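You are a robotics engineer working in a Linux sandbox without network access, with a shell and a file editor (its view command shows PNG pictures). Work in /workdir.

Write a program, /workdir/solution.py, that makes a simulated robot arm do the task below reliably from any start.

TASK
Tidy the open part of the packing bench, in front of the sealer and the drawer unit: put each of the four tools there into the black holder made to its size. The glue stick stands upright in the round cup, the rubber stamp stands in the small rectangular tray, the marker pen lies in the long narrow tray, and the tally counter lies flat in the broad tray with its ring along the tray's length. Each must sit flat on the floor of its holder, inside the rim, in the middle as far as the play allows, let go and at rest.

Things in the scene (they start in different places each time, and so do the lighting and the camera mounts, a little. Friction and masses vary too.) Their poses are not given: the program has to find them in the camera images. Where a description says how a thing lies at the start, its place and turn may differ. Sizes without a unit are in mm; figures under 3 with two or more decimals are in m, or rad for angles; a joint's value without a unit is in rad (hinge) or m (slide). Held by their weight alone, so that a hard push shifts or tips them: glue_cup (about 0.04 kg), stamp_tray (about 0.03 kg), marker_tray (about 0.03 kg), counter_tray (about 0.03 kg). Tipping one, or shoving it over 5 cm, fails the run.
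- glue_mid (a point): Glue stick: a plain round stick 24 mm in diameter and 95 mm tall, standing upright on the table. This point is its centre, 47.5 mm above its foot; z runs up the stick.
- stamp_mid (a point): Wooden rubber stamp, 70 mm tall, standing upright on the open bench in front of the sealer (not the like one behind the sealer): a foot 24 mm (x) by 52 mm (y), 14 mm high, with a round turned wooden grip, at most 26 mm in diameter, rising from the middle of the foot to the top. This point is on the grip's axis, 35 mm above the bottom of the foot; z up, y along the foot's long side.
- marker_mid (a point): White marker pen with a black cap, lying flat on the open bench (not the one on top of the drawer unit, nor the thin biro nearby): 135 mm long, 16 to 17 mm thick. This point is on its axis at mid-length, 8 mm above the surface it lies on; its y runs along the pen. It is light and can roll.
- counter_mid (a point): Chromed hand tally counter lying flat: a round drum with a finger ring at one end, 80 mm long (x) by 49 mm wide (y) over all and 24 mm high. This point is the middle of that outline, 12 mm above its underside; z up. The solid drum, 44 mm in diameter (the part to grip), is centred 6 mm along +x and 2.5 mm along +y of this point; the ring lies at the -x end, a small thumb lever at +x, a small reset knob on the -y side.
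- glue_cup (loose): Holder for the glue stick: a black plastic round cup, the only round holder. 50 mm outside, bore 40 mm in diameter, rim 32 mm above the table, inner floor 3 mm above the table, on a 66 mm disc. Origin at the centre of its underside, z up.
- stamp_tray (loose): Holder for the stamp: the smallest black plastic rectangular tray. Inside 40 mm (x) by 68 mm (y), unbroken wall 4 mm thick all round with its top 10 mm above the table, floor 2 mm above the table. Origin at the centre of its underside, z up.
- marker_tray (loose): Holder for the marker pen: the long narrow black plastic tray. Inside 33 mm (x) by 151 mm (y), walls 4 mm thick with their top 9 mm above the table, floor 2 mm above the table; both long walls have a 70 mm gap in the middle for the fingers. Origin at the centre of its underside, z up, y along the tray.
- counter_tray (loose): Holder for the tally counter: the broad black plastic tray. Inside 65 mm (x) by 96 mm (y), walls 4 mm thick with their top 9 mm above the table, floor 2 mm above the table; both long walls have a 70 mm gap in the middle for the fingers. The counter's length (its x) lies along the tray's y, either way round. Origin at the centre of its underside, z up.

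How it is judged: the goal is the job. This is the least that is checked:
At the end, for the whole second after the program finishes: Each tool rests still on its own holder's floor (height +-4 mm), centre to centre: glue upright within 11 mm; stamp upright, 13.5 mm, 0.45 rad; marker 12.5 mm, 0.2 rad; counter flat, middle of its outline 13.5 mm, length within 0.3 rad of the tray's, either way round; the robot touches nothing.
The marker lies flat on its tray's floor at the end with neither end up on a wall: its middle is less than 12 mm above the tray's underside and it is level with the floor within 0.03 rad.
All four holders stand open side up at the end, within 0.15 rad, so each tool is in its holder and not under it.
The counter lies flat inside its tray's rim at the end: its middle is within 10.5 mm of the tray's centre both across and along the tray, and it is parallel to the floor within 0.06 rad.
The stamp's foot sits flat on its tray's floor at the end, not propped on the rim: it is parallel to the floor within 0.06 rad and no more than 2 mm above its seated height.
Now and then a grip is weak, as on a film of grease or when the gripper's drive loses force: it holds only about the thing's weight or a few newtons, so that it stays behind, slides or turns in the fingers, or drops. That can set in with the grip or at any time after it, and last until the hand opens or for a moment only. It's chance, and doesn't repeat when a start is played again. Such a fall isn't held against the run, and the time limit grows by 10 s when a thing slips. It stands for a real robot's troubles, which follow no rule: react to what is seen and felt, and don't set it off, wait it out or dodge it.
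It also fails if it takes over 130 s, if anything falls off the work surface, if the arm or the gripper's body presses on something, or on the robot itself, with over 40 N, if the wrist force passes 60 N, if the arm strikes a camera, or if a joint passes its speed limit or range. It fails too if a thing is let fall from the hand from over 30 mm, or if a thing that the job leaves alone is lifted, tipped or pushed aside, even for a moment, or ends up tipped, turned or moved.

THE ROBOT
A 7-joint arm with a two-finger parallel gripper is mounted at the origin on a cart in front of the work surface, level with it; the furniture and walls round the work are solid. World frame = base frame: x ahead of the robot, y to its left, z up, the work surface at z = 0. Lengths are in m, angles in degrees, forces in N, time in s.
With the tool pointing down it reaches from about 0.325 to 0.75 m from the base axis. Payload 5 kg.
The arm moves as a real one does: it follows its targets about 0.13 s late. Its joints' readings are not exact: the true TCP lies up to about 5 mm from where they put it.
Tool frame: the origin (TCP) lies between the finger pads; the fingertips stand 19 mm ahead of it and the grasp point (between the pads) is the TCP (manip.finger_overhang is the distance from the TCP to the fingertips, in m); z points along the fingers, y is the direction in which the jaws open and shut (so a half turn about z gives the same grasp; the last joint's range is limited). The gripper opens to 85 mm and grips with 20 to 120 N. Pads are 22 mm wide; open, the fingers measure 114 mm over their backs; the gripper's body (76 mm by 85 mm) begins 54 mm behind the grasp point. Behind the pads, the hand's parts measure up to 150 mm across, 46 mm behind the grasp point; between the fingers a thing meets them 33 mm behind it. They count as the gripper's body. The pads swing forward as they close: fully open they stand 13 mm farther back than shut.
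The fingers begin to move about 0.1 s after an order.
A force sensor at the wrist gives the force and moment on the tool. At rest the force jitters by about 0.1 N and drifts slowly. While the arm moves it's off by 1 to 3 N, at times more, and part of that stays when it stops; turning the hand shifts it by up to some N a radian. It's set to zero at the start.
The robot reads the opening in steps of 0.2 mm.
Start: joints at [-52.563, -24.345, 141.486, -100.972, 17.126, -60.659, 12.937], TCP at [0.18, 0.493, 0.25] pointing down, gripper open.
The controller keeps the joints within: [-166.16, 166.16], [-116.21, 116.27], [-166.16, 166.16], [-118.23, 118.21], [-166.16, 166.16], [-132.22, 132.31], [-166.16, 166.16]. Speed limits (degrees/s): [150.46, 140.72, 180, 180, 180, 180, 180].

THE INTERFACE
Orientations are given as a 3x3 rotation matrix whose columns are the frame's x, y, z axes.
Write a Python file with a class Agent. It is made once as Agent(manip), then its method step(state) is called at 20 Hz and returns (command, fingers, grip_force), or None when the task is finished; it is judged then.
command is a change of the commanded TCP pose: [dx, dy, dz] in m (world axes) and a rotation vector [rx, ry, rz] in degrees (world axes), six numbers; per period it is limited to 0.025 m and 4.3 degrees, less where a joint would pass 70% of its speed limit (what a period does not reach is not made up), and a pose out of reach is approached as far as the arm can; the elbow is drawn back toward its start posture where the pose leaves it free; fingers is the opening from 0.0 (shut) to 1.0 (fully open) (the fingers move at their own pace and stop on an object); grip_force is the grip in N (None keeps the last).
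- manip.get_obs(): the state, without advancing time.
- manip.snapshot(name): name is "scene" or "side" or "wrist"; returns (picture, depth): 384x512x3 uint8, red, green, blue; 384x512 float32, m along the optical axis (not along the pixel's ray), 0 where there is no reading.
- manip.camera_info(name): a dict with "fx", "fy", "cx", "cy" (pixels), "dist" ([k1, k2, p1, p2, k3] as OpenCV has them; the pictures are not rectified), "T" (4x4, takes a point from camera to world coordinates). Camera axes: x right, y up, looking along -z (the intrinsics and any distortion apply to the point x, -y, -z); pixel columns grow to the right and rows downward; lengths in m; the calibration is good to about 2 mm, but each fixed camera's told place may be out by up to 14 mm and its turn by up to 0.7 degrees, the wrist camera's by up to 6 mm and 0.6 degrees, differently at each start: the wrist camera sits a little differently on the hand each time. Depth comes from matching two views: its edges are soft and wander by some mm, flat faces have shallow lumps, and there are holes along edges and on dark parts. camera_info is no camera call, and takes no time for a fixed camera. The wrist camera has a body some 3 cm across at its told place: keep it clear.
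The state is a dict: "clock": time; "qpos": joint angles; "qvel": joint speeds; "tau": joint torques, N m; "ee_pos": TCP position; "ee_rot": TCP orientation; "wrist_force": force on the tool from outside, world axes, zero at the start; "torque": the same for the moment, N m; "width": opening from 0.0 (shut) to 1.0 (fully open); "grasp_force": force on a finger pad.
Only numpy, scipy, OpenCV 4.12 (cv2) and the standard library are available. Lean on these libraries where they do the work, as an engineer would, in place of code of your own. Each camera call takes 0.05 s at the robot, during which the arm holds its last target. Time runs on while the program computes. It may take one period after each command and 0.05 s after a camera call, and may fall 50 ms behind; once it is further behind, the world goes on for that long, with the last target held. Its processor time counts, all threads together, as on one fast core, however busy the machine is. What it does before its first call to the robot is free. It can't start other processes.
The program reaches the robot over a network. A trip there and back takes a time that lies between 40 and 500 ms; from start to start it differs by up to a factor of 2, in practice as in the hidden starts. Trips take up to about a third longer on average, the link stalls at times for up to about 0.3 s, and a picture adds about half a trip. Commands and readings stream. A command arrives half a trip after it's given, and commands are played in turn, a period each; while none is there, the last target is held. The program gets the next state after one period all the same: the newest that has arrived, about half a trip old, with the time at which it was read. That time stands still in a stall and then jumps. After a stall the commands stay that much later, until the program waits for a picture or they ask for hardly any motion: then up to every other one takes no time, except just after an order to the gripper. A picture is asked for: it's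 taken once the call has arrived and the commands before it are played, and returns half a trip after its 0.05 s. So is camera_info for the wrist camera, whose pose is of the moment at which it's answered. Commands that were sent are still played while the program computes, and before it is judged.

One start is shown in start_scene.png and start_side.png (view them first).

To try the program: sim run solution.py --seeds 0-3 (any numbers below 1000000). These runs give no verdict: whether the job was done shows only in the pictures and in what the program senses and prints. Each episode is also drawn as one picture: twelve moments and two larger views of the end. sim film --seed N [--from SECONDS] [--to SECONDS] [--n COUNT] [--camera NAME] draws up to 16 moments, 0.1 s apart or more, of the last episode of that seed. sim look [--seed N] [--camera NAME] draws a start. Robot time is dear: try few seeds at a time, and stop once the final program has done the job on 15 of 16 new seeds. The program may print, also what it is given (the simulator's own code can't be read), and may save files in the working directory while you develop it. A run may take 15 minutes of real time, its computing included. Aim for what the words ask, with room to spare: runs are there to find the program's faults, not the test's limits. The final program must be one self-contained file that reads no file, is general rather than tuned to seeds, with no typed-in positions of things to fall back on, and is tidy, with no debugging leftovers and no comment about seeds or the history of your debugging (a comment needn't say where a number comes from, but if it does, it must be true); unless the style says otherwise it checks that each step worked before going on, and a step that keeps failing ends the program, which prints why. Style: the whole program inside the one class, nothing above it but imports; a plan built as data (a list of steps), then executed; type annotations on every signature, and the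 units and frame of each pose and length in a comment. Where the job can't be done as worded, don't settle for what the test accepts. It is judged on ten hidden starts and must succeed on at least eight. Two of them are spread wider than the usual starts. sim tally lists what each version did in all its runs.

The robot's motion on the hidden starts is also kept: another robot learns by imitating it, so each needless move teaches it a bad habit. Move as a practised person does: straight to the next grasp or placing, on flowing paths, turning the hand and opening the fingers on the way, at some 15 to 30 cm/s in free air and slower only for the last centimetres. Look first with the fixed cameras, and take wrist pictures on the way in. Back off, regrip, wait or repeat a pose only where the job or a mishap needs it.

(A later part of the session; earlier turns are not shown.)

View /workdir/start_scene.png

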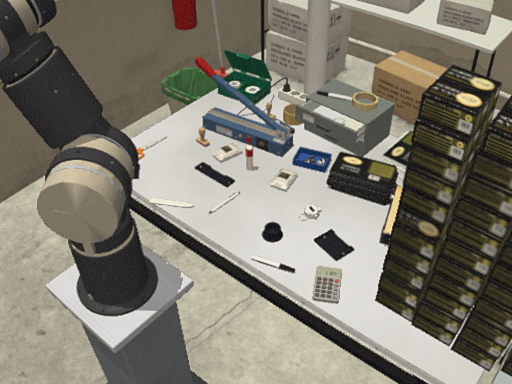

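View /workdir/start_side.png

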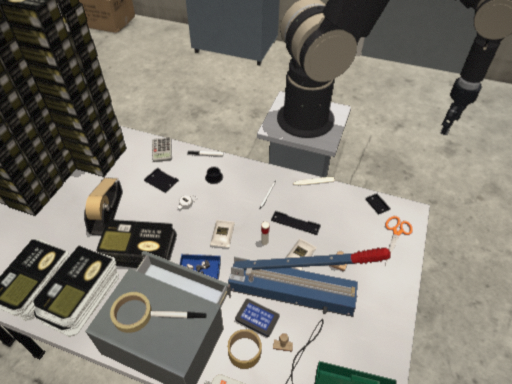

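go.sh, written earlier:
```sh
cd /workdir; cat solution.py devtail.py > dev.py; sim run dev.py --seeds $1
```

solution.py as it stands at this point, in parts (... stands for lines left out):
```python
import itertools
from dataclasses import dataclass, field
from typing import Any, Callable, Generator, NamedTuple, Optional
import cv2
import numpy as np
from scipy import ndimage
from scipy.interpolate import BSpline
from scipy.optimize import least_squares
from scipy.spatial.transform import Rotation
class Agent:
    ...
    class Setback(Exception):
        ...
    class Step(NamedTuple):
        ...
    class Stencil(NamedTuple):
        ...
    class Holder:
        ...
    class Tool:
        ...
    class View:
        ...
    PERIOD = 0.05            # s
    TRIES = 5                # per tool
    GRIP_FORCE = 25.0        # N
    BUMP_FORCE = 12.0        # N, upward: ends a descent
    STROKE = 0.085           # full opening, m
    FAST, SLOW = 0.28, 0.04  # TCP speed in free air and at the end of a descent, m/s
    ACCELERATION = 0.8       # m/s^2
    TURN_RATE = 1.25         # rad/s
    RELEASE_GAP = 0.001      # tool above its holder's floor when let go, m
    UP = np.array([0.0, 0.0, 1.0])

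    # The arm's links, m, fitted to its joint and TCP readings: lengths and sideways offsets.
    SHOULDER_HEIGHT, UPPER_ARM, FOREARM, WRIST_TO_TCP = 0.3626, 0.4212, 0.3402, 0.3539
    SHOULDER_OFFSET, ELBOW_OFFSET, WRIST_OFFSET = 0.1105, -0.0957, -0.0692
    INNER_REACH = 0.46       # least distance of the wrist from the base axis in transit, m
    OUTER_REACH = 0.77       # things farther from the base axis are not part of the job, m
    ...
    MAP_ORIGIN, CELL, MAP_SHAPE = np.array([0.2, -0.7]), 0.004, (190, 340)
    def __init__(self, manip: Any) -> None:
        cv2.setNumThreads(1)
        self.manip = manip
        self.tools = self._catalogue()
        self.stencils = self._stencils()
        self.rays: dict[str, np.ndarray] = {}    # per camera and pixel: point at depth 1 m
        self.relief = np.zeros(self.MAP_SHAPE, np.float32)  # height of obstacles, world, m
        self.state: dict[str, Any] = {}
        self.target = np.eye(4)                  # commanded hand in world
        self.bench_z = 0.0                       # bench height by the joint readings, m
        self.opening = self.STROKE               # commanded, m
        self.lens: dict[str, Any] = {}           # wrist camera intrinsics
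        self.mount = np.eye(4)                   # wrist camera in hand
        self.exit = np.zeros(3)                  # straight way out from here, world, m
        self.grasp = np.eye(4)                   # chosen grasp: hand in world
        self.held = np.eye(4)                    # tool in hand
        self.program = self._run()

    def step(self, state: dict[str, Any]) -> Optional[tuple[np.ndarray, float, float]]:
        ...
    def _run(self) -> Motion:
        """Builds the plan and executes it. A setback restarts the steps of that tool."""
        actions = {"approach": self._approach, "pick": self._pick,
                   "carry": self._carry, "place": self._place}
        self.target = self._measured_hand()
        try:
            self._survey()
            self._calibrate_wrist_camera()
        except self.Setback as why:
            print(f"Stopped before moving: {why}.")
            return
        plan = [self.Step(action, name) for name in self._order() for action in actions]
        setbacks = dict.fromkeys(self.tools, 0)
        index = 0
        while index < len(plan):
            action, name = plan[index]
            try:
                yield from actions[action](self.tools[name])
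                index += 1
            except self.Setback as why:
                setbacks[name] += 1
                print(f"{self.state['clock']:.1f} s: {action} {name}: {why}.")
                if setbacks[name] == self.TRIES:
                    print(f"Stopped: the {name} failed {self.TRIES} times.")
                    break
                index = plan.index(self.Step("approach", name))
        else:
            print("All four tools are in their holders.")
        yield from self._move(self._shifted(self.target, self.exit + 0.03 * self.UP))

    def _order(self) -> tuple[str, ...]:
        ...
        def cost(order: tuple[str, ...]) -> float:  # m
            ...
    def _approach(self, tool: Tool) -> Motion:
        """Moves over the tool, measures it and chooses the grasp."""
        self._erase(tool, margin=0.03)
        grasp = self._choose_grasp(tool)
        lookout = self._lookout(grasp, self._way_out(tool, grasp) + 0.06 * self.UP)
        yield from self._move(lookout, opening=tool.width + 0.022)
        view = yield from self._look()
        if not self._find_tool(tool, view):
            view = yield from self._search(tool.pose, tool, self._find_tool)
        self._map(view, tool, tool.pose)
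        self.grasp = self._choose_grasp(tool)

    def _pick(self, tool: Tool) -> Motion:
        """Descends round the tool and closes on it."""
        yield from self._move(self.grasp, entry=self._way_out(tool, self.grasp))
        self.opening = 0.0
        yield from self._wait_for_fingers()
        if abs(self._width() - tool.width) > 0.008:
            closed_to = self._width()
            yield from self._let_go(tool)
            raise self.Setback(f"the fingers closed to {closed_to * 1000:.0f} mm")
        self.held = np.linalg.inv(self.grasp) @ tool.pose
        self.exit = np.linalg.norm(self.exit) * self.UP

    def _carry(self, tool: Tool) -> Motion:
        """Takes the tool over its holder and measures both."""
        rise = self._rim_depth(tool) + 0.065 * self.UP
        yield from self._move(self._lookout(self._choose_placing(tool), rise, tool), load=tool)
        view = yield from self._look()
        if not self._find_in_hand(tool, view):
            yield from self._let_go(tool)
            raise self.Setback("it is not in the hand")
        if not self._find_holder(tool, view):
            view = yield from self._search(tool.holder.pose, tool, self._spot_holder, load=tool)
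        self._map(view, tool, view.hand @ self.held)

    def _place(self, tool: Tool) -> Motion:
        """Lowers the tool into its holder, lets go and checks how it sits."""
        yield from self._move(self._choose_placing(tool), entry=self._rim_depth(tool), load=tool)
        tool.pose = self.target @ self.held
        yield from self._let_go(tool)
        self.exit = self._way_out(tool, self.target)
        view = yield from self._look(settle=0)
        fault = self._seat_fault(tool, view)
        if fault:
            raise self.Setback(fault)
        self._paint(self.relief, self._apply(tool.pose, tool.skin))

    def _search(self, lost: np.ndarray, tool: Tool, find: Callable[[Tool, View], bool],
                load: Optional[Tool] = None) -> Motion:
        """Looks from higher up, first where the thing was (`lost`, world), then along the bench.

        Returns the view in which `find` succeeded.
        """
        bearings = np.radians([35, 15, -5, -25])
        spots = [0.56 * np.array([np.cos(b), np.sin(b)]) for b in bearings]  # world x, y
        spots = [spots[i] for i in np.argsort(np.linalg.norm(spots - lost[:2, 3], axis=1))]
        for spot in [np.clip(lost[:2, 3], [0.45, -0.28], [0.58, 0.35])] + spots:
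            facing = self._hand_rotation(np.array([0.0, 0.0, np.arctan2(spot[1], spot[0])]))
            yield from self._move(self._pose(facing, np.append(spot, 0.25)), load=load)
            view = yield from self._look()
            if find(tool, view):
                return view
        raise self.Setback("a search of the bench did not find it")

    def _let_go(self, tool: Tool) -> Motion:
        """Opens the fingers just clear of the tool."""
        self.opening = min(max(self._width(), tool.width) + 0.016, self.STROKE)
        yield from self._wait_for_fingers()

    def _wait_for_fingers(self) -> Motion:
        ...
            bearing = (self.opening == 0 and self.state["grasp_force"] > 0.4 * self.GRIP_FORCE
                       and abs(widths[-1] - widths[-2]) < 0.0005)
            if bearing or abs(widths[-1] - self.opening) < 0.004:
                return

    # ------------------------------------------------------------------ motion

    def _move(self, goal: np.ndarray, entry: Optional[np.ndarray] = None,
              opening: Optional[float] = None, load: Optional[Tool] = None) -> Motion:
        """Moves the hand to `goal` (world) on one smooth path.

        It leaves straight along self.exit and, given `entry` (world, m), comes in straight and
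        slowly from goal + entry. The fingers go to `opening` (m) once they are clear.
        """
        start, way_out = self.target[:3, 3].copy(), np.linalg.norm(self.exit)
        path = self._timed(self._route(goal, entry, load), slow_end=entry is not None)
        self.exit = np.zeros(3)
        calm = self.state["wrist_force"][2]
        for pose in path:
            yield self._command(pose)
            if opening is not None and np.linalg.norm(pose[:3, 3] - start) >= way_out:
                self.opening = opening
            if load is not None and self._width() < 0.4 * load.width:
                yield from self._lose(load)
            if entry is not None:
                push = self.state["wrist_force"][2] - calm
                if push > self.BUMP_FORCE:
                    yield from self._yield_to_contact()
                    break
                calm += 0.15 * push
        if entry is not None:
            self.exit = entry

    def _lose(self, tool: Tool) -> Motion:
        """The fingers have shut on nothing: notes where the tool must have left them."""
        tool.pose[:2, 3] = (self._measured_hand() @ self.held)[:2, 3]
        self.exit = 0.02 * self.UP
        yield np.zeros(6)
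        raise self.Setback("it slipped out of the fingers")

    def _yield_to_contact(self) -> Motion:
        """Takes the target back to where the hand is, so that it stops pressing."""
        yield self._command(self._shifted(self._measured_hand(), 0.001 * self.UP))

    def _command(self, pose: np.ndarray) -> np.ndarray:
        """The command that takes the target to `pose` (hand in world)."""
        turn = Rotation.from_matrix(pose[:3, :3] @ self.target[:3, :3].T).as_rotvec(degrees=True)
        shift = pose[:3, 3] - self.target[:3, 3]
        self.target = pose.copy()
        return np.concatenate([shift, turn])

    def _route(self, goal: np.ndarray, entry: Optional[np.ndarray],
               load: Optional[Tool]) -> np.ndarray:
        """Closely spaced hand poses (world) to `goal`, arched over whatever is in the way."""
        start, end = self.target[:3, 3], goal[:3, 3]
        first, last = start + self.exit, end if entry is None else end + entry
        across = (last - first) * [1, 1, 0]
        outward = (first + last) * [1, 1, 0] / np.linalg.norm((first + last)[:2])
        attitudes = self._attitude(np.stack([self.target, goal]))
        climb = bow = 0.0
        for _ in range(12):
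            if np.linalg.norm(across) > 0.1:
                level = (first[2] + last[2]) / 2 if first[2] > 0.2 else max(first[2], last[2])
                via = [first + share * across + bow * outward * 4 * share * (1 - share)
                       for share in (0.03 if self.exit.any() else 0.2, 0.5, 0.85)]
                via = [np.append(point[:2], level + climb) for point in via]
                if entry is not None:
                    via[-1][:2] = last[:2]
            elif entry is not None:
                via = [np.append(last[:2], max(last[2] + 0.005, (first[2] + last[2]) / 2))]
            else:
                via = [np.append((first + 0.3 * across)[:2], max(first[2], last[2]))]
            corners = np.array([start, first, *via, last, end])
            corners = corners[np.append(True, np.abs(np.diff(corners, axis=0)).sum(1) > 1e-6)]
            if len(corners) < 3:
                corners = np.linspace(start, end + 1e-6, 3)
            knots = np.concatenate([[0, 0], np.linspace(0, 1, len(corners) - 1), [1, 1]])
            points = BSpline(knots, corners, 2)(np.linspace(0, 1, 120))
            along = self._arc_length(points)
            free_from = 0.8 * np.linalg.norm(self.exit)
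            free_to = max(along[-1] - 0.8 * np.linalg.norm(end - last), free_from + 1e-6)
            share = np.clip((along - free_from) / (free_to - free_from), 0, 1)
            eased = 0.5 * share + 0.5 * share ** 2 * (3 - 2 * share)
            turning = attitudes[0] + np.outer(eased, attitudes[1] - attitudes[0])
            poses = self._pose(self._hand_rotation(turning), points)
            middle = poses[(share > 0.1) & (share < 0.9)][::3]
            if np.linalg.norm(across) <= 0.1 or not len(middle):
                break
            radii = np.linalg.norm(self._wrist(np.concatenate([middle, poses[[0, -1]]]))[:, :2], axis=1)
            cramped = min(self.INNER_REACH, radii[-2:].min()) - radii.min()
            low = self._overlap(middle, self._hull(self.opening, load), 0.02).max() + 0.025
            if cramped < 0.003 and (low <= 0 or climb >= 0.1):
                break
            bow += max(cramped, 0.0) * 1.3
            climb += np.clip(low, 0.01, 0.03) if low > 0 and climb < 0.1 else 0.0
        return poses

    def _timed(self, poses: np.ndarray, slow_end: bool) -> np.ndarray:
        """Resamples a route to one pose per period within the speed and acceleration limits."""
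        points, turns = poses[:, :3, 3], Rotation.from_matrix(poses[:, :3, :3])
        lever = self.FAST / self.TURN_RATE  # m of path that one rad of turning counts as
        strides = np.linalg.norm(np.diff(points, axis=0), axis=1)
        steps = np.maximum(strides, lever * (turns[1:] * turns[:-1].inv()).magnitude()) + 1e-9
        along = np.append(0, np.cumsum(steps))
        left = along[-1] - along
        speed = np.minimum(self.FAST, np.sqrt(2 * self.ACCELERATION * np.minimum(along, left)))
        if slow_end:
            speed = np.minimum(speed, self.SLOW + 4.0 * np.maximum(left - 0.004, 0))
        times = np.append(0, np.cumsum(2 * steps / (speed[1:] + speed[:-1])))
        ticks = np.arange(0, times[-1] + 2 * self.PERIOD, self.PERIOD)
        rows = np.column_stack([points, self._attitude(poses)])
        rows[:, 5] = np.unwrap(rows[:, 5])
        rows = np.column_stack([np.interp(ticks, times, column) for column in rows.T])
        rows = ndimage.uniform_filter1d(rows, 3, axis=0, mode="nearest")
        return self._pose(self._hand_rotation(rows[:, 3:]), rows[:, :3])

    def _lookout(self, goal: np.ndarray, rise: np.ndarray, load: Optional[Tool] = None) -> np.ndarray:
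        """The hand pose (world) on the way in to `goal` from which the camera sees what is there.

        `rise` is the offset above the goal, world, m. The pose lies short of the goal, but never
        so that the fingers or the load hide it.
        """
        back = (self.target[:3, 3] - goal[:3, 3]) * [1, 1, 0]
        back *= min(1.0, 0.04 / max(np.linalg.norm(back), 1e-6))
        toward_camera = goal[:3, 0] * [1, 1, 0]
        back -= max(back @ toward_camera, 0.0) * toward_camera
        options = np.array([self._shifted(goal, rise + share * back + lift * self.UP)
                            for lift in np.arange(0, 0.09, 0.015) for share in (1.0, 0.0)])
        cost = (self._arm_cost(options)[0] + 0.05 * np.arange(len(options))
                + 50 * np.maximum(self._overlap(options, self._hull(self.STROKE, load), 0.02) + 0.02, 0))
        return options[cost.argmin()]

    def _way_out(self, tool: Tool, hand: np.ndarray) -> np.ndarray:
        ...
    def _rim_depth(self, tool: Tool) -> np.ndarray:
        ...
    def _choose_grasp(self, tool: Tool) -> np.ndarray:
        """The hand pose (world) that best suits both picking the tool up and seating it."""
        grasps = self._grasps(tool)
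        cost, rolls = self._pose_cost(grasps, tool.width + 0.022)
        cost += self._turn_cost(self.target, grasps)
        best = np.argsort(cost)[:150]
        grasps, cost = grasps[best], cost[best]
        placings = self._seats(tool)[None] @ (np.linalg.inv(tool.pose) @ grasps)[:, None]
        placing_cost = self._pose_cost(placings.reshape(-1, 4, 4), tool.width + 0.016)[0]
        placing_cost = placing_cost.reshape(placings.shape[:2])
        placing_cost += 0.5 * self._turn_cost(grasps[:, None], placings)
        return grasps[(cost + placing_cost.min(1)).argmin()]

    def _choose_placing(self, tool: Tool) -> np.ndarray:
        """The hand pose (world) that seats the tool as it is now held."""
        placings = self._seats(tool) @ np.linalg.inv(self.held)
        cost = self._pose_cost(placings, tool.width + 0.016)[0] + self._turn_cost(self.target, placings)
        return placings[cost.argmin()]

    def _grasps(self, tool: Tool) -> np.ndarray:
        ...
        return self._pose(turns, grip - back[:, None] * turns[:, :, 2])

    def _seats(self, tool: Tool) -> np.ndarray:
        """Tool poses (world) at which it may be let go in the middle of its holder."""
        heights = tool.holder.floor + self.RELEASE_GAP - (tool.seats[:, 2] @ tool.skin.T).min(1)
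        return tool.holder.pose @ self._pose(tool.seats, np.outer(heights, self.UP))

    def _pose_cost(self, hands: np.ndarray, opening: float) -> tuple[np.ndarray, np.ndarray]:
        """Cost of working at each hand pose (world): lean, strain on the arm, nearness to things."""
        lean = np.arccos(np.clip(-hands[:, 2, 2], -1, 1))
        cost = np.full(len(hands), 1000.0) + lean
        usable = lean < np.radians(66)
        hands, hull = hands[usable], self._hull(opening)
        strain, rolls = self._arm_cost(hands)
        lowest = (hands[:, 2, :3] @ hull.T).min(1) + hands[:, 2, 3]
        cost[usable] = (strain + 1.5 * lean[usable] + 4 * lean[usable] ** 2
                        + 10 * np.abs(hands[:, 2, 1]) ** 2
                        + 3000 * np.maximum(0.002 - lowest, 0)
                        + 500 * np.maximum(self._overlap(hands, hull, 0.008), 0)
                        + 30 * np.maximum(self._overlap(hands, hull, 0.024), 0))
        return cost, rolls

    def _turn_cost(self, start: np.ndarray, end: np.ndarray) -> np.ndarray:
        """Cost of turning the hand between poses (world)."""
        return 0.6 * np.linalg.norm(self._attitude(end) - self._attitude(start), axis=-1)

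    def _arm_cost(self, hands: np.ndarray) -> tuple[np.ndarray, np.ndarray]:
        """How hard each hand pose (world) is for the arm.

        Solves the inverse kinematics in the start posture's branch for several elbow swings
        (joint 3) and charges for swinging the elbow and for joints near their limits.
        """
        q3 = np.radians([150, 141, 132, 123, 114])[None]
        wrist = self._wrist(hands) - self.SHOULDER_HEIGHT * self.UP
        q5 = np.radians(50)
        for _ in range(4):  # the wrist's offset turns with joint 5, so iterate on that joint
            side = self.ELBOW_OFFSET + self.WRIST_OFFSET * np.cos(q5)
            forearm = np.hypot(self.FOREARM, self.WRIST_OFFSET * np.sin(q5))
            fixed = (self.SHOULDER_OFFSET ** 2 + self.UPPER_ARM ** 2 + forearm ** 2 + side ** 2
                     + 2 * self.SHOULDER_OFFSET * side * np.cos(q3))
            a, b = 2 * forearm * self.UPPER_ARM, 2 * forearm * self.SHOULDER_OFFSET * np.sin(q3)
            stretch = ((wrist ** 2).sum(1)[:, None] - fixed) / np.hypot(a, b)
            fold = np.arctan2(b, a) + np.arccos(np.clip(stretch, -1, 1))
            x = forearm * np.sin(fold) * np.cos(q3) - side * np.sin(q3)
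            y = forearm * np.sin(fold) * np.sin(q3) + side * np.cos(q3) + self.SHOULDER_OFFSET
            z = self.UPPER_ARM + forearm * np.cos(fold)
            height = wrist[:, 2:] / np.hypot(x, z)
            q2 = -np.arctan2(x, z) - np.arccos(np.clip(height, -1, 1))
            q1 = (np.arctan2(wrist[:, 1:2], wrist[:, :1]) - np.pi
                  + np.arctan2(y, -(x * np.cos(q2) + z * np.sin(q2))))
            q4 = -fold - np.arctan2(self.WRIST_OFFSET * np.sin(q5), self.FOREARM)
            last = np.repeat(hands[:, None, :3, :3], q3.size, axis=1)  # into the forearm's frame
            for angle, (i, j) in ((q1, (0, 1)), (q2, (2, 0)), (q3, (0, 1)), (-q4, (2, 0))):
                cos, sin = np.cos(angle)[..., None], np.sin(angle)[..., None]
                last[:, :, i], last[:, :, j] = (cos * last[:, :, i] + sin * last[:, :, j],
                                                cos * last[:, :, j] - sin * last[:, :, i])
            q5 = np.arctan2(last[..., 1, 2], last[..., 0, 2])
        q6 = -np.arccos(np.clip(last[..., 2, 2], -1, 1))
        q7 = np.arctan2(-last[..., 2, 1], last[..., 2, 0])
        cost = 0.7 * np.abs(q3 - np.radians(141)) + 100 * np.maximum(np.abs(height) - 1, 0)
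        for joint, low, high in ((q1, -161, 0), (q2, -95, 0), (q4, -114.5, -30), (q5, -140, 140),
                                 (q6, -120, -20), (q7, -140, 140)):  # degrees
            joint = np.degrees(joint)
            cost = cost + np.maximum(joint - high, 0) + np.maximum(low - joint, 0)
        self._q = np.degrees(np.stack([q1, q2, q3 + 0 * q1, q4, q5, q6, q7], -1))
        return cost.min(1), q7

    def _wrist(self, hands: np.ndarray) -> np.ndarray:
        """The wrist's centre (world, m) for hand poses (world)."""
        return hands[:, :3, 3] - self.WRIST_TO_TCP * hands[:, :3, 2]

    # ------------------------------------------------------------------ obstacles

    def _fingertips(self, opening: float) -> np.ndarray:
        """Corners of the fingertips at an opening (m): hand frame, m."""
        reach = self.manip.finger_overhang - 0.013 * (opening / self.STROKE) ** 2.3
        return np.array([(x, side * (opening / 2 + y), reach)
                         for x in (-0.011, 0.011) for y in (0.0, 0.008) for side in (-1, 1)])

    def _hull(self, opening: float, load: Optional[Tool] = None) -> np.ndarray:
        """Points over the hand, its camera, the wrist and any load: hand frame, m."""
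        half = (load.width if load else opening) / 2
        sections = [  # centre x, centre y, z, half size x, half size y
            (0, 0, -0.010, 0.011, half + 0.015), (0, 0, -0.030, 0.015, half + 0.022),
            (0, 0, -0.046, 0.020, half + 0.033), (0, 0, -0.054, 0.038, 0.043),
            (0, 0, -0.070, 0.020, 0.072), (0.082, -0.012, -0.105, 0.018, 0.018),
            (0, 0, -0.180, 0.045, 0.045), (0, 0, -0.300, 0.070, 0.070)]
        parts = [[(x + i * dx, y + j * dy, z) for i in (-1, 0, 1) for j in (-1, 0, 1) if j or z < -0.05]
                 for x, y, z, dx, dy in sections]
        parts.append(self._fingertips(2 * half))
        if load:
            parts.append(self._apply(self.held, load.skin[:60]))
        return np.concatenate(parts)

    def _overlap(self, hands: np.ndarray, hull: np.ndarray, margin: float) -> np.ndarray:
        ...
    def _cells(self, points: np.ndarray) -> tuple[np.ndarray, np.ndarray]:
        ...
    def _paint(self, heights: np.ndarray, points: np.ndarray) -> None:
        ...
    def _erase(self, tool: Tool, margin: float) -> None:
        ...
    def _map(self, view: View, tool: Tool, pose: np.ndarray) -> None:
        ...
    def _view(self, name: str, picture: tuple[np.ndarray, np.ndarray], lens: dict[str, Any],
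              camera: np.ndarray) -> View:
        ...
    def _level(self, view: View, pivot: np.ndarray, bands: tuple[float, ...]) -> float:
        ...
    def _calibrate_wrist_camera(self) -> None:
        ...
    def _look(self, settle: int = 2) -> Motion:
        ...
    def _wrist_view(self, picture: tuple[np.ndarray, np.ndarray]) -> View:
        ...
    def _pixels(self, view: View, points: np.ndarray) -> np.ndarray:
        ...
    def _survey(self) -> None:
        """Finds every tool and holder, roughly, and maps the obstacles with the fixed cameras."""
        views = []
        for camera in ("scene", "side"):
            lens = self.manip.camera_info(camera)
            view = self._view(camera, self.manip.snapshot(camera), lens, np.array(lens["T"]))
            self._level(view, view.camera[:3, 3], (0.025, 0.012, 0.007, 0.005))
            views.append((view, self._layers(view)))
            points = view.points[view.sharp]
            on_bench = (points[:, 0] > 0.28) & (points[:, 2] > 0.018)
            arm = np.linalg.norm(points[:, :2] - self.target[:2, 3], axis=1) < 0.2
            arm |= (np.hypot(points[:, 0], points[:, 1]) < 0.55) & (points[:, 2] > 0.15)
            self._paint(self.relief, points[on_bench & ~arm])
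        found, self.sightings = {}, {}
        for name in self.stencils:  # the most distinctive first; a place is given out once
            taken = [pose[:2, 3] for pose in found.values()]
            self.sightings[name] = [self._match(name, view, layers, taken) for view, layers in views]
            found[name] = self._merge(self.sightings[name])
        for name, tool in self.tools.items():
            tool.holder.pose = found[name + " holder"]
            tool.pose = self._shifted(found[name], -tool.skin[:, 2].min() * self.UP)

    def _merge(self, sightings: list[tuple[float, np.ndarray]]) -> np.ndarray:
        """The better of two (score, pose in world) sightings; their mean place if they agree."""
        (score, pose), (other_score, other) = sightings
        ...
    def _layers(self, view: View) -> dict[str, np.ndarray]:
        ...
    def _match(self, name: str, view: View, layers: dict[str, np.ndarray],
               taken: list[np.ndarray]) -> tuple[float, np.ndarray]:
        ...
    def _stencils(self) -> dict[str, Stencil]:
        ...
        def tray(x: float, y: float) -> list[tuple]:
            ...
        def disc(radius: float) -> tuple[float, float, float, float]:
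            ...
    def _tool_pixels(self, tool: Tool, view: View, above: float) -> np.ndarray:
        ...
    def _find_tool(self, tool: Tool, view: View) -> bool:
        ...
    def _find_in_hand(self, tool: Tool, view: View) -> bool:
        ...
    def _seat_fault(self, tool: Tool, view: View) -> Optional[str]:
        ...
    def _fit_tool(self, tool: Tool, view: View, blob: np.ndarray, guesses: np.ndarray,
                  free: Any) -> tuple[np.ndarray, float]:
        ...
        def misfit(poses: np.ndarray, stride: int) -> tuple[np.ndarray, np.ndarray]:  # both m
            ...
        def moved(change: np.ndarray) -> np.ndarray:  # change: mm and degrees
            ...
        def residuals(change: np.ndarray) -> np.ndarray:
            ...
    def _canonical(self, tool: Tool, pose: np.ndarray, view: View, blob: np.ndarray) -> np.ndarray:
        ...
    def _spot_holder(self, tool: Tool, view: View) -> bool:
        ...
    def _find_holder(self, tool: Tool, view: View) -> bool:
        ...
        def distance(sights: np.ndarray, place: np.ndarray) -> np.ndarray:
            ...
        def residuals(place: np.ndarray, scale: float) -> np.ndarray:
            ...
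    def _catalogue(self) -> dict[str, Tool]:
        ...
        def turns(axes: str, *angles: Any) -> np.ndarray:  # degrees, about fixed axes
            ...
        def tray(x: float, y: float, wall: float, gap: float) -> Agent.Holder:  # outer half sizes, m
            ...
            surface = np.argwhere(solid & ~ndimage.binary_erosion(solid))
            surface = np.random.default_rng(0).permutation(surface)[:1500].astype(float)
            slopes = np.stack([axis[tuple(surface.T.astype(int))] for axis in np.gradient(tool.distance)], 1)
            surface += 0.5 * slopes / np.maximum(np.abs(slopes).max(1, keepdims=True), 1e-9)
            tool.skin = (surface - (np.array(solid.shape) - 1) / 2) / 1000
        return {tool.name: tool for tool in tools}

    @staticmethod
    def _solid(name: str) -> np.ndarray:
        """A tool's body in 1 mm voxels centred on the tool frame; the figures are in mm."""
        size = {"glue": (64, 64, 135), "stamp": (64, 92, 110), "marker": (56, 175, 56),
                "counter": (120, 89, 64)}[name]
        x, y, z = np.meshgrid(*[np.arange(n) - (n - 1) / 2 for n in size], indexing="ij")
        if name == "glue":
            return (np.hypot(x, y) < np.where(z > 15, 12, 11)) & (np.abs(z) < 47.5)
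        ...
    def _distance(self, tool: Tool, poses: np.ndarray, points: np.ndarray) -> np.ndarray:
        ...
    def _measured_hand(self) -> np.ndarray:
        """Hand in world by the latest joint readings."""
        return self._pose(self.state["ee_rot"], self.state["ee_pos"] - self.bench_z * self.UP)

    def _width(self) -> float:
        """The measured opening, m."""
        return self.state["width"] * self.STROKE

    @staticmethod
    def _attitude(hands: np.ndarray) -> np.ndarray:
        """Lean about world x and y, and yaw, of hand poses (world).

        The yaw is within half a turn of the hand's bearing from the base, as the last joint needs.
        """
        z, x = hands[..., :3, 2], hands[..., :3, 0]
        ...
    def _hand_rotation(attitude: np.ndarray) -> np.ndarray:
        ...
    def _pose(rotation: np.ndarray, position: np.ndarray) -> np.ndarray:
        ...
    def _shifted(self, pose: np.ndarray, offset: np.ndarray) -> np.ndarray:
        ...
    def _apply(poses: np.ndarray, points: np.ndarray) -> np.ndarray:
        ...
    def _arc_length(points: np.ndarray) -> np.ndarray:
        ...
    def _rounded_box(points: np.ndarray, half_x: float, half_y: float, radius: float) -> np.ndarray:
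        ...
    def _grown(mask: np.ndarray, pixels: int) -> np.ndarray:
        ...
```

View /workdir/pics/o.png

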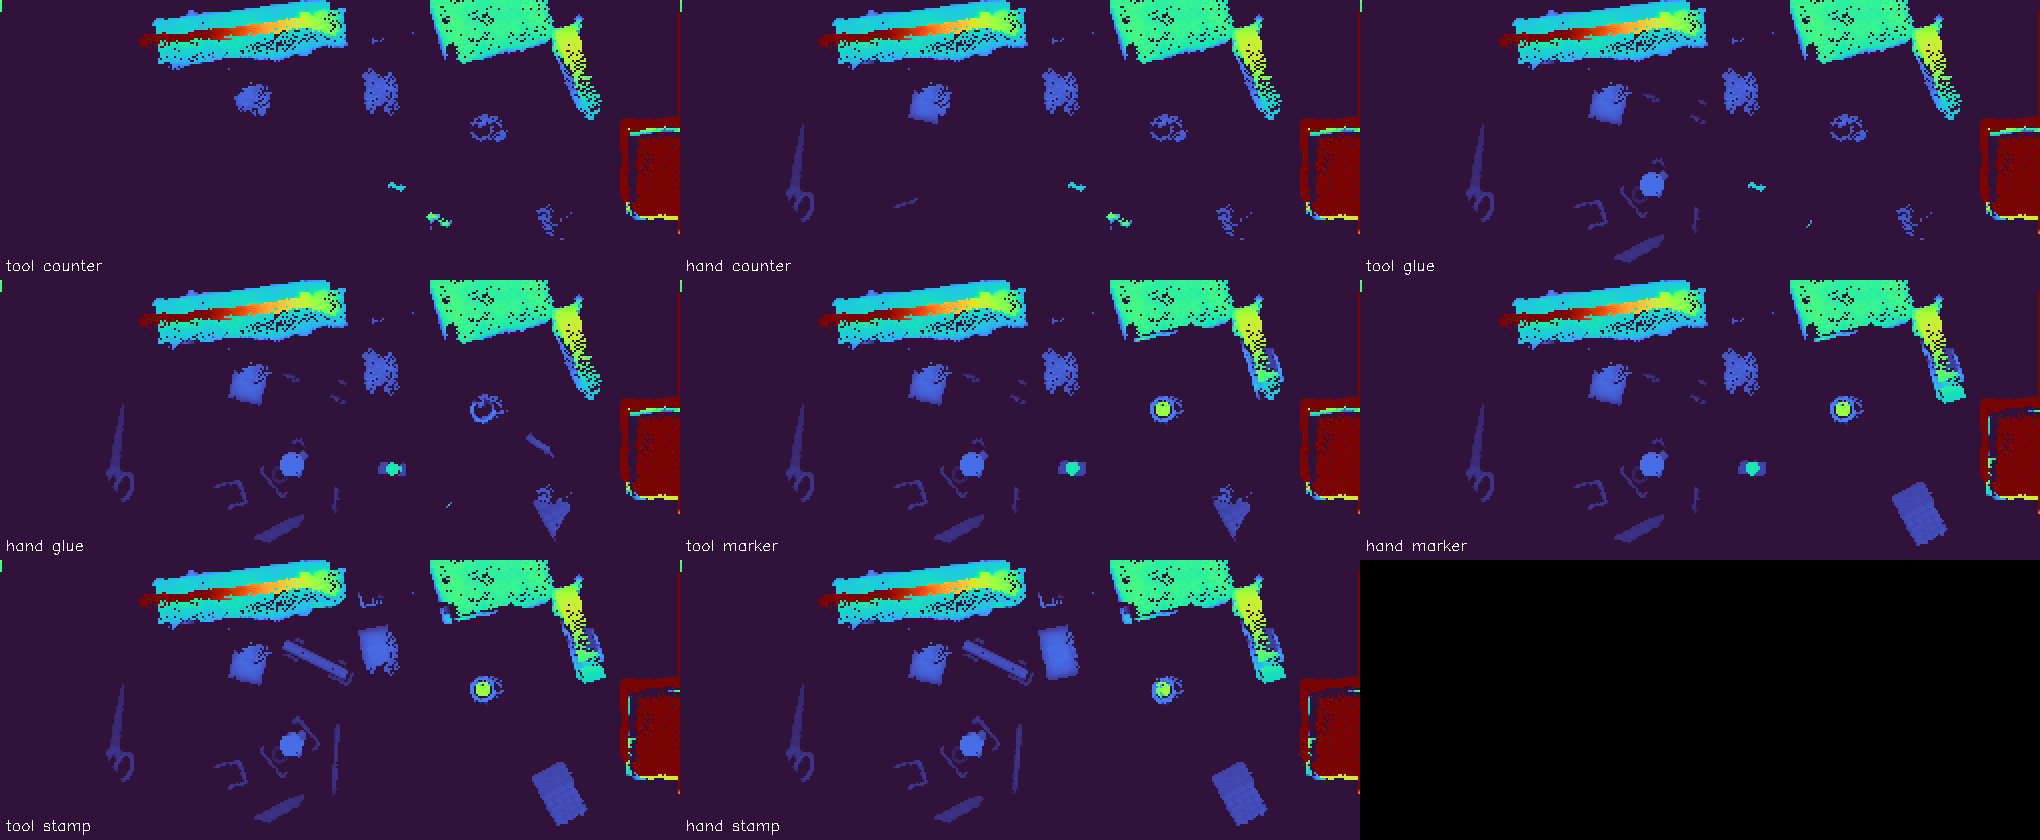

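```bash
cd /workdir; cat > p4.py <<'E'
s=open('solution.py').read()
a=s.index("    def _move(");b=s.index("    def _timed(")
s=s[:a]+'''    def _move(self, goal: np.ndarray, entry: Optional[np.ndarray] = None,
              opening: Optional[float] = None) -> Motion:
        """Moves the hand to `goal` (world) on one smooth path, watching the grip and the force.

        It leaves straight along self.exit and, given `entry` (world, m), comes in straight and
        slowly from goal + entry. The fingers go to `opening` (m) once they are clear.
        """
        start, way_out = self.target[:3, 3].copy(), np.linalg.norm(self.exit)
        path = self._timed(self._route(goal, entry), slow_end=entry is not None)
        self.exit = np.zeros(3) if entry is None else entry
        calm = self.state["wrist_force"][2]  # follows the sensor's drift, N
        for pose in path:
            command = self._command(pose)
            yield command
            if opening is not None and np.linalg.norm(pose[:3, 3] - start) >= way_out:
                self.opening = opening
            if self.load and self._width() < 0.4 * self.load.width:
                self.load.pose[:2, 3] = (self._measured_hand() @ self.held)[:2, 3]
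                self.load, self.exit = None, np.zeros(3)
                for share in (0.75, 0.5, 0.25):
                    yield self._command(self._shifted(self.target, share * command[:3]))
                raise self.Setback("it slipped out of the fingers")
            push = self.state["wrist_force"][2] - calm
            calm += 0.15 * push
            if entry is not None and push > self.BUMP_FORCE:
                yield self._command(self._shifted(self._measured_hand(), 0.001 * self.UP))
                if self.target[2, 3] > goal[2, 3] + 0.006:
                    raise self.Setback("the hand met something on the way down")
                return

    def _command(self, pose: np.ndarray) -> np.ndarray:
        """The command that takes the target to `pose` (hand in world)."""
        turn = Rotation.from_matrix(pose[:3, :3] @ self.target[:3, :3].T).as_rotvec(degrees=True)
        shift = pose[:3, 3] - self.target[:3, 3]
        self.target = pose.copy()
        return np.concatenate([shift, turn])

    def _route(self, goal: np.ndarray, entry: Optional[np.ndarray]) -> np.ndarray:
        """Closely spaced hand poses (world) to `goal`: as direct as the arm and the obstacles allow."""
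        entry = np.zeros(3) if entry is None else entry
        poses, free = self._curve(goal, entry, 0.0, 0.0)
        if np.linalg.norm(goal[:2, 3] - self.target[:2, 3]) < 0.09 or not free.any():
            return poses
        radii = np.linalg.norm(self._wrist(poses)[:, :2], axis=1)
        bow = 1.3 * (min(self.INNER_REACH, radii[0], radii[-1]) - radii.min())
        hull, options = self._hull(self.opening), []
        for climb in (0.0, 0.015, 0.03, 0.05, 0.075, 0.1):
            poses, free = self._curve(goal, entry, bow, climb)
            shortfall = max(self._overlap(poses[free][::3], hull, 0.02).max() + self.HEADROOM, 0.0)
            options.append((climb + 5 * shortfall, poses))
            if not shortfall:
                break
        return options[np.argmin([cost for cost, _ in options])][1]

    def _curve(self, goal: np.ndarray, entry: np.ndarray, bow: float,
               climb: float) -> tuple[np.ndarray, np.ndarray]:
        """A spline of hand poses (world) to `goal`, bent `bow` (m) away from the base and `climb`
        (m) upward. Also says which poses are in free air, where the hand does its turning."""
        start, end = self.target[:3, 3], goal[:3, 3]
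        first, last = start + 1.4 * self.exit, end + 1.4 * entry
        via = []
        if np.linalg.norm((last - first)[:2]) > 0.07:
            outward = (first + last) * [1, 1, 0] / np.linalg.norm((first + last)[:2])
            for share in (0.2, 0.5, 0.8):
                point = first + share * (last - first) + 4 * share * (1 - share) * bow * outward
                point[2] = climb + (max(point[2], last[2]) if self.exit.any() else point[2])
                via.append(point)
        corners = np.array([start, start + 0.5 * self.exit, first, *via, last, end + 0.5 * entry, end])
        corners = corners[np.append(True, np.abs(np.diff(corners, axis=0)).sum(1) > 1e-6)]
        if len(corners) < 3:
            corners = np.linspace(start, end + 1e-6, 3)
        knots = np.concatenate([[0, 0], np.linspace(0, 1, len(corners) - 1), [1, 1]])
        points = BSpline(knots, corners, 2)(np.linspace(0, 1, 120))
        along = np.append(0, np.cumsum(np.linalg.norm(np.diff(points, axis=0), axis=1)))
        free_from = min(0.8 * np.linalg.norm(self.exit), 0.4 * along[-1])
        free_to = along[-1] - min(0.9 * np.linalg.norm(entry), 0.55 * along[-1])
        share = np.clip((along - free_from) / (free_to - free_from), 0, 1)
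        eased = 0.5 * share + 0.5 * share ** 2 * (3 - 2 * share)
        before, after = self._attitude(np.stack([self.target, goal]))
        rotations = self._hand_rotation(before + np.outer(eased, after - before))
        return self._pose(rotations, points), (share > 0.08) & (share < 0.95)

'''+s[b:]
a=s.index("    @staticmethod\n    def _arc_length");b=s.index("    @staticmethod\n    def _rounded_box");s=s[:a]+s[b:]
def rep(x,y,n=1):
    global s
    assert s.count(x)>=1,x
    s=s.replace(x,y)
rep("    RELEASE_GAP = 0.001 ","    HEADROOM = 0.025         # over obstacles in transit, m\n    RELEASE_GAP = 0.001 ")
rep("        self.held = np.eye(4)                    # tool in hand\n","        self.load: Optional[Agent.Tool] = None   # the tool being held\n        self.held = np.eye(4)                    # that tool in hand\n")
rep('self.Step("approach", name))','self.Step("carry" if self.load else "approach", name))')
rep("        self.held = np.linalg.inv(self.grasp) @ tool.pose\n","        self.load, self.held = tool, np.linalg.inv(self._measured_hand()) @ tool.pose\n")
rep("if abs(self._width() - tool.width) > 0.008:","if not 0.5 * tool.width < self._width() < tool.width + 0.008:")
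rep("rise, tool), load=tool)","rise))");rep(", self._spot_holder, load=tool)",", self._spot_holder)");rep("entry=self._rim_depth(tool), load=tool)","entry=self._rim_depth(tool))")
rep('''find: Callable[[Tool, View], bool],
                load: Optional[Tool] = None) -> Motion:''','find: Callable[[Tool, View], bool]) -> Motion:')
rep("0.25)), load=load)","0.25)))")
rep('''        self.opening = min(max(''','''        self.load = None
        self.opening = min(max(''')
rep("rise: np.ndarray, load: Optional[Tool] = None)","rise: np.ndarray)");rep("self._hull(self.STROKE, load), 0.02) + 0.02, 0))","self._hull(self.STROKE), 0.02) + self.HEADROOM, 0))")
rep("def _hull(self, opening: float, load: Optional[Tool] = None)","def _hull(self, opening: float, loaded: bool = True)")
rep("half = (load.width if load else opening) / 2","load = self.load if loaded else None\n        half = (load.width if load else opening) / 2")
rep("hands[usable], self._hull(opening)","hands[usable], self._hull(opening, loaded=False)")
rep('''-tool.skin[:, 2].min() * self.UP)
''','''-tool.skin[:, 2].min() * self.UP)
            self._erase(tool, margin=0.045 if tool.pose[2, 3] > 0.02 else 0.01)
        for tool in self.tools.values():
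            self._paint(self.relief, self._apply(tool.pose, tool.skin))
''')
rep("        self._erase(tool, margin=0.03)\n","        self._erase(tool, margin=0.02)\n")
rep("        self._map(view, tool, tool.pose)\n","        self._erase(tool, margin=0.015)\n        self._map(view, tool, tool.pose)\n")
# drop the unused joint-7 output
rep("cost, rolls = self._pose_cost(grasps, tool.width + 0.022)\n        cost += self._turn_cost(self.target, grasps)","cost = self._pose_cost(grasps, tool.width + 0.022) + self._turn_cost(self.target, grasps)")
rep("tool.width + 0.016)[0]","tool.width + 0.016)");rep("self._arm_cost(options)[0]","self._arm_cost(options)")
rep("opening: float) -> tuple[np.ndarray, np.ndarray]:","opening: float) -> np.ndarray:");rep("        strain, rolls = self._arm_cost(hands)\n","");rep("(strain + 1.5","(self._arm_cost(hands) + 1.5");rep("return cost, rolls","return cost")
rep("def _arm_cost(self, hands: np.ndarray) -> tuple[np.ndarray, np.ndarray]:","def _arm_cost(self, hands: np.ndarray) -> np.ndarray:");rep("return cost.min(1), q7","return cost.min(1)")
rep("        self._q = np.degrees(np.stack([q1, q2, q3 + 0 * q1, q4, q5, q6, q7], -1))\n","")
open('solution.py','w').write(s)
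E
python3 p4.py; time bash go.sh 1-4
```

```text
seed 1: ran (59.35 s, 0.46 s of it while the program computed)
  peaks (forces smoothed over 0.04 s; joint_speed as a share of its limit): {'wrist_N': 17.44, 'joint_speed': 0.66}
  printed:
      4.4 find marker True [ 429.2 -222.4    8. ] moved [-3.1 -2.7] zz 1.00 fit 1.00 1.00 lag [-0.2  0.2  0.4]
      7.8   held True [-2.6  0.9  0.7] [-4.2 -0.5 -0.3] fit 1.00 1.00 w 14.4 lag [ 0.  -0.4  1. ]
      7.8   holder True [500.1 107.5] moved [-5.8 -1.1] 1.00 201
      9.3   seat 1.00 [ 0.6 -0.7 -1.2] tilt 0.005 twist 0.005 lean 3 q [-113.  -55.  141. -110.   60.  -35.  -96.] lag [ 0.4 -0.1  0.6]
     10.9 find counter True [576.1  79.5  12. ] moved [-9.8  8.2] zz 1.00 fit 1.00 1.00 lag [-0.5 -0.8 -0.9]
     16.2   held True [ 2.5 -0.   5.8] [-7.3 -1.7  3.1] fit 1.00 1.00 w 39.7 lag [ 0.  0. -0.]
     16.2   holder False [ 509.9 -505.3] moved [0. 0.] 0.65 123
     19.2   holder False [ 501.  -501.9] moved [0. 0.] 0.66 76
     20.0   holder True [ 497.6 -509.7] moved [ -3.4 -12.3] 0.83 62
     24.0   seat 1.00 [ 2.1  1.7 -0. ] tilt 0.009 twist 0.018 lean 29 q [-166.  -82.  113. -100.  105.  -41.  127.] lag [2.4 0.7 2. ]
     26.1 find glue True [ 549.  -235.8   47.5] moved [-4.9 -0.8] zz 1.00 fit 1.00 1.00 lag [1.  0.3 1.6]
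     30.6   held True [0.8 0.5 1.5] [ 0.2 -0.3 -2.6] fit 1.00 1.00 w 23.5 lag [ 2.5 -0.9  1.7]
     30.6   holder False [416.6 225.9] moved [0. 0.] 0.66 68
     33.6   holder False [412.  225.7] moved [0. 0.] 0.80 44
     34.9   holder False [601.2 279.6] moved [0. 0.] 0.23 29
     36.7   holder False [407.6 226.3] moved [0. 0.] 0.60 49
     38.5   holder False [408.5 222.6] moved [0. 0.] 0.64 52
     40.3   holder False [495.6  53.3] moved [0. 0.] 0.19 22
    40.3 s: carry glue: a search of the bench did not find it.
     42.0   held True [ 0.   0.1 -0. ] [-0.5  0.4  2.5] fit 1.00 1.00 w 23.5 lag [-1.6 -4.8 -2.6]
     42.0   holder False [495.6  53.3] moved [0. 0.] 0.00 0
     43.0   holder True [406.5 222.4] moved [ 0.3 -0. ] 0.76 66
     45.2   seat 1.00 [-2.  -2.5 -1.3] tilt 0.006 twist 0.000 lean 0 q [ -92.  -44.  141. -118.   48.  -36.   15.] lag [-1.6 -2.8 -2.6]
     47.2 find stamp True [470.6 -63.8  35. ] moved [-5.1  1.1] zz 1.00 fit 1.00 1.00 lag [-1.2 -2.3 -2.6]
     50.8   held True [0.6 2.  0.1] [ 1.7  0.9 -2.4] fit 1.00 1.00 w 23.3 lag [-2.2 -2.9 -1.9]
     50.8   holder True [607.3 274.5] moved [-4.1 -4.4] 0.92 121
     52.2   seat 1.00 [-5.5 -6.2 -0.5] tilt 0.012 twist 0.002 lean 3 q [-118.  -63.  146.  -70.   37.  -60.   75.] lag [-1.1 -3.1 -1.8]
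    52.2 s: place stamp: it sits 8 mm off centre, turned 0.00 rad.
     53.3 find stamp True [601.4 266.   35. ] moved [-0.5 -2.3] zz 1.00 fit 0.97 0.99 lag [0. 0. 0.]
     55.8   held True [-0.8 -2.  -5.4] [2.1 0.9 2.6] fit 1.00 1.00 w 23.3 lag [ 0.2 -0.1  0.1]
     55.8   holder True [603.8 270.8] moved [-3.5 -3.7] 0.97 105
     57.2   seat 1.00 [ 0.3  2.6 -0.5] tilt 0.009 twist 0.016 lean 2 q [-121.  -59.  156.  -72.   26.  -55.   77.] lag [0.9 0.9 2.5]
    All four tools are in their holders.
    saved r003
seed 2: ran (79.47 s, 0.51 s of it while the program computed)
  peaks (forces smoothed over 0.04 s; joint_speed as a share of its limit): {'wrist_N': 22.11, 'joint_speed': 0.73}
  printed:
      4.7 find glue True [ 570.8 -337.5   47.5] moved [ 0.5 -4.9] zz 1.00 fit 1.00 1.00 lag [0.4 1.1 0.8]
      8.0   held True [-0.5 -0.1  1.3] [-0.5  0.2 -3.5] fit 1.00 1.00 w 23.7 lag [ 0.3 -0.6  0.2]
      8.0   holder False [ 394.7 -187.4] moved [0. 0.] 0.70 74
      9.4   holder False [ 397.  -200.3] moved [0. 0.] 0.97 35
     10.6   holder False [ 395.1 -437.6] moved [0. 0.] 0.30 35
     12.3   holder False [ 393.1 -190.7] moved [0. 0.] 0.71 42
     14.2   holder False [361.3 326.7] moved [0. 0.] 0.26 20
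     16.0   holder False [357.9 333.7] moved [0. 0.] 0.25 21
    16.0 s: carry glue: a search of the bench did not find it.
     17.1   held True [-0.2 -0.   0. ] [ 0.2 -0.2  0.3] fit 1.00 1.00 w 23.7 lag [-0.2  1.3  1.7]
     17.1   holder False [357.9 333.7] moved [0. 0.] 0.32 38
     18.2   holder False [600.8 291.7] moved [0. 0.] 0.34 42
     18.8   holder False [357.9 333.7] moved [0. 0.] 0.24 20
     20.8   holder False [361.4 326.7] moved [0. 0.] 0.25 19
     22.6   holder False [ 393.  -190.6] moved [0. 0.] 0.73 44
     24.4   holder False [ 395.1 -445.3] moved [0. 0.] 0.28 23
    24.4 s: carry glue: a search of the bench did not find it.
     26.6   held True [-0.1  0.   0. ] [ 0.1 -0.2  0.9] fit 1.00 1.00 w 23.7 lag [0. 0. 0.]
     26.6   holder False [ 395.1 -445.3] moved [0. 0.] 0.00 0
     28.8   holder False [ 396.8 -188.4] moved [0. 0.] 0.81 46
     29.8   holder False [ 391.2 -441.5] moved [0. 0.] 0.31 36
     31.8   holder False [ 400.6 -187. ] moved [0. 0.] 0.91 40
     33.7   holder False [361.2 326.8] moved [0. 0.] 0.28 21
     35.6   holder False [357.8 333.7] moved [0. 0.] 0.22 20
    35.6 s: carry glue: a search of the bench did not find it.
     36.6   held True [-0.1 -0.  -0. ] [ 0.2 -0.1  0.2] fit 1.00 1.00 w 23.7 lag [1.2 1.1 5.8]
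     36.6   holder False [357.8 333.7] moved [0. 0.] 0.38 39
     37.9   holder False [357.5 334.2] moved [0. 0.] 0.29 22
     38.6   holder False [357.8 333.6] moved [0. 0.] 0.22 19
     40.4   holder False [361.2 326.9] moved [0. 0.] 0.23 18
     42.2   holder False [ 400.7 -186.7] moved [0. 0.] 0.87 39
     44.2   holder False [ 391.1 -445.3] moved [0. 0.] 0.21 23
    44.2 s: carry glue: a search of the bench did not find it.
     46.2   held True [ 0.3  0.2 -0. ] [-0.8  0.4 -0.8] fit 1.00 1.00 w 23.7 lag [0. 0. 0.]
     46.2   holder False [ 391.1 -445.3] moved [0. 0.] 0.00 0
     48.1   holder True [ 394.7 -189.8] moved [ 1.8 -1.5] 0.91 50
     50.1   seat 1.00 [ 1.1  0.6 -1.2] tilt 0.003 twist 0.000 lean 10 q [-148.  -55.  131. -109.   56.  -56.  -17.] lag [ 0.9 -0.1 -0.5]
     51.3 find stamp True [ 499.3 -226.5   35. ] moved [ 0.4 -2. ] zz 1.00 fit 0.99 1.00 lag [-1.8 -2.1 -2.7]
     55.8   held True [ 0.6 -0.   0.7] [-0.1  1.   1.4] fit 1.00 1.00 w 23.1 lag [ 0.4 -0.3  0.3]
     55.8   holder False [352.4 327.8] moved [0. 0.] 0.64 83
     58.2   holder True [348.6 323.6] moved [ 2.4 -1.3] 0.74 57
     60.3   seat 1.00 [ 0.1 -0.2 -0.3] tilt 0.014 twist 0.015 lean 1 q [ -89.  -39.  161. -118.   24.  -28.  -44.] lag [0.9 0.3 0.1]
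     63.7 find marker True [ 617.5 -307.7    8. ] moved [-8.9 -3. ] zz 1.00 fit 1.00 0.97 lag [-0.1 -0.  -0.4]
     67.9   held True [ 0.9  0.5 -0.1] [-0.  -0.5  0.2] fit 1.00 1.00 w 14.4 lag [-0.3  1.   0.2]
     67.9   holder True [429.3 223.1] moved [ 3.1 -5.1] 0.94 217
     69.3   seat 1.00 [ 0.5  0.6 -1.4] tilt 0.001 twist 0.038 lean 10 q [ -96.  -61.  138. -104.   51.  -47.  -49.] lag [ 0.6  1.1 -0.1]
     71.4 find counter True [674.8  33.   12. ] moved [ 6.4 -4.8] zz 1.00 fit 0.99 1.00 lag [-0.4  2.   0.5]
     76.0   held True [-0.2  0.1  0.8] [-0.5 -0.7  0.8] fit 1.00 1.00 w 41.2 lag [0. 0. 0.]
     76.0   holder True [613.9 312.2] moved [13.5 -3.5] 0.95 163
     77.5   seat 1.00 [ 1.1 -0.2 -0.1] tilt 0.006 twist 0.005 lean 1 q [-115.  -68.  146.  -67.   39.  -55.    9.] lag [1.  1.  0.4]
    All four tools are in their holders.
    saved r004
seed 3: ran (62.93 s, 0.37 s of it while the program computed)
  peaks (forces smoothed over 0.04 s; joint_speed as a share of its limit): {'wrist_N': 6.86, 'joint_speed': 0.7}
  printed:
      2.8 find stamp True [522.4 287.4  35. ] moved [ -5.2 -16.3] zz 1.00 fit 1.00 1.00 lag [-0.8  0.7  0.8]
      7.7   held True [2.5 0.7 1. ] [-2.8  0.2  2.1] fit 1.00 1.00 w 23.3 lag [0. 0. 0.]
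      7.7   holder True [ 349.4 -292.2] moved [ -1.1 -14.1] 1.00 94
      9.1   seat 1.00 [ 0.4 -0.8 -0.2] tilt 0.008 twist 0.004 lean 6 q [-166.  -45.  149. -114.   39.  -38.  -53.] lag [ 0.4 -0.5 -0.1]
     10.7 find glue True [ 425.3 -173.6   47.5] moved [ -1. -12.] zz 1.00 fit 1.00 1.00 lag [-0.9 -1.6  0.1]
     14.2   held True [0.7 0.4 3.3] [-0.   0.6 -0.5] fit 1.00 1.00 w 23.5 lag [-1.3 -1.  -0.5]
     14.2   holder False [ 594.5 -327.7] moved [0. 0.] 0.56 61
     16.2   holder False [ 594.3 -338.7] moved [0. 0.] 0.38 60
     17.2   holder False [418.1 103. ] moved [0. 0.] 0.23 18
     19.0   holder False [377.6 280.1] moved [0. 0.] 0.33 15
     20.8   holder False [372.8 330.5] moved [0. 0.] 0.15 22
     22.6   holder False [369.3 329.8] moved [0. 0.] 0.42 31
    22.6 s: carry glue: a search of the bench did not find it.
     23.7   held True [-0.  0. -0.] [-0.1 -0.1 -1.1] fit 1.00 1.00 w 23.5 lag [-0.5  0.9  1.3]
     23.7   holder False [369.3 329.8] moved [0. 0.] 0.26 39
     24.7   holder False [369. 330.] moved [0. 0.] 0.36 24
     25.4   holder False [369.4 329.7] moved [0. 0.] 0.43 32
     27.2   holder False [376.7 334.5] moved [0. 0.] 0.16 23
     29.0   holder False [377.5 280.4] moved [0. 0.] 0.26 13
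     30.8   holder False [422.  106.9] moved [0. 0.] 0.26 19
    30.8 s: carry glue: a search of the bench did not find it.
     32.9   held True [ 0.  -0.2 -0. ] [0.3 0.  0.9] fit 1.00 1.00 w 23.5 lag [ 0.1  1.  -0.3]
     32.9   holder False [422.  106.9] moved [0. 0.] 0.00 0
     34.2   holder False [369.6 282.9] moved [0. 0.] 0.20 32
     35.3   holder False [372.9 330.5] moved [0. 0.] 0.14 21
     37.1   holder False [377.5 280.5] moved [0. 0.] 0.27 14
     39.4   holder False [369.4 330. ] moved [0. 0.] 0.48 33
     42.1   holder False [ 599.6 -336.9] moved [0. 0.] 0.34 58
    42.1 s: carry glue: a search of the bench did not find it.
     44.3   held True [-0.   0.1  0. ] [ 0.1 -0.   0.4] fit 1.00 1.00 w 23.5 lag [ 0.7  4.6 -1.7]
     44.3   holder False [ 599.6 -336.9] moved [0. 0.] 0.68 69
     46.4   holder False [ 586.7 -334.7] moved [0. 0.] 0.47 55
     47.4   holder False [ 591.9 -340.8] moved [0. 0.] 0.48 52
     49.2   holder False [377.7 280.3] moved [0. 0.] 0.24 12
     51.0   holder False [372.9 330.7] moved [0. 0.] 0.15 22
     52.8   holder False [369.4 330. ] moved [0. 0.] 0.45 33
    52.8 s: carry glue: a search of the bench did not find it.
     53.9   held True [ 0.1  0.1 -0. ] [-0.3  0.  -2.6] fit 1.00 1.00 w 23.5 lag [0.9 5.5 0.9]
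     53.9   holder False [369.4 330. ] moved [0. 0.] 0.25 37
     55.0   holder False [369.  330.2] moved [0. 0.] 0.48 29
     55.6   holder False [369.5 329.9] moved [0. 0.] 0.46 33
     57.4   holder False [376.7 334.5] moved [0. 0.] 0.14 21
     59.3   holder False [377.6 280.4] moved [0. 0.] 0.36 18
     61.1   holder False [422.1 106.9] moved [0. 0.] 0.29 21
    61.1 s: carry glue: a search of the bench did not find it.
    Stopped: the glue failed 5 times.
    saved r002
seed 4: ran (36.46 s, 0.57 s of it while the program computed)
  peaks (forces smoothed over 0.04 s; joint_speed as a share of its limit): {'wrist_N': 10.28, 'joint_speed': 0.67}
  printed:
      2.5 find stamp True [335.6 262.1  35. ] moved [5.8 5.9] zz 1.00 fit 1.00 1.00 lag [-0.6  0.8  0.7]
    4.9 s: carry stamp: it slipped out of the fingers.
      6.2 find stamp True [334.9 261.3  35. ] moved [-3.5  5.9] zz 1.00 fit 1.00 1.00 lag [-0.2 -0.5  0.1]
     10.6   held True [ 0.4 -0.5 -0.1] [ 0.8  0.3 -0. ] fit 1.00 1.00 w 23.1 lag [0.3 1.4 1. ]
     10.6   holder True [ 642.1 -219.9] moved [2.8 4.4] 0.97 113
     12.0   seat 1.00 [ 3.5  1.8 -0.2] tilt 0.009 twist 0.016 lean 10 q [-156.  -64.  149.  -71.   23.  -56.  -72.] lag [0.3 0.3 0.3]
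     14.9 find glue True [642.1  13.   47.5] moved [4.2 6.2] zz 1.00 fit 1.00 1.00 lag [0. 0. 0.]
     19.6   held True [-1.2  0.7  1.1] [0.3 0.3 2.4] fit 1.00 0.91 w 23.9 lag [0. 0. 0.]
     19.6   holder True [ 577.6 -342.8] moved [0.9 2.7] 0.80 76
     21.2   seat 1.00 [ 1.1  1.3 -0.9] tilt 0.010 twist 0.000 lean 10 q [-161.  -62.  139.  -82.   35.  -48. -120.] lag [1.4 1.  0. ]
     22.5 find marker True [ 537.1 -221.6    8. ] moved [-0.4  2. ] zz 1.00 fit 0.99 1.00 lag [1.9 0.7 0.8]
     25.6   held True [-2.   1.2  0. ] [ 0.5 -0.6  0. ] fit 1.00 1.00 w 14.4 lag [ 0.5  1.2 -0.5]
     25.6   holder True [ 404.4 -267.8] moved [2.2 6.3] 0.97 231
     27.1   seat 1.00 [ 1.8  0.1 -1.2] tilt 0.006 twist 0.019 lean 4 q [-155.  -52.  146. -115.   50.  -29. -117.] lag [ 1.2  0.8 -0.3]
     29.3 find counter True [449.2  86.6  12. ] moved [ 0.9 -2.5] zz 1.00 fit 0.99 1.00 lag [ 1.   0.3 -0.3]
     32.7   held True [ 0.4  0.7 -0.1] [-0.8  0.1 -1.3] fit 1.00 1.00 w 41.2 lag [ 0.3  0.9 -0.2]
     32.7   holder True [608.7 274.2] moved [16.2 -1.7] 0.98 116
     34.4   seat 1.00 [ 0.1  4.8 -0. ] tilt 0.004 twist 0.011 lean 1 q [-118.  -63.  153.  -72.   31.  -53. -104.] lag [ 0.9  1.1 -1.1]
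    All four tools are in their holders.
    saved r001
seed 1 drawn, picture: /workdir/pics/film_18_1.png
seed 2 drawn, picture: /workdir/pics/film_18_2.png
seed 3 drawn, picture: /workdir/pics/film_18_3.png
seed 4 drawn, picture: /workdir/pics/film_18_4.png
4 run

real	1m44.049s
user	0m0.037s
sys	0m0.010s
```

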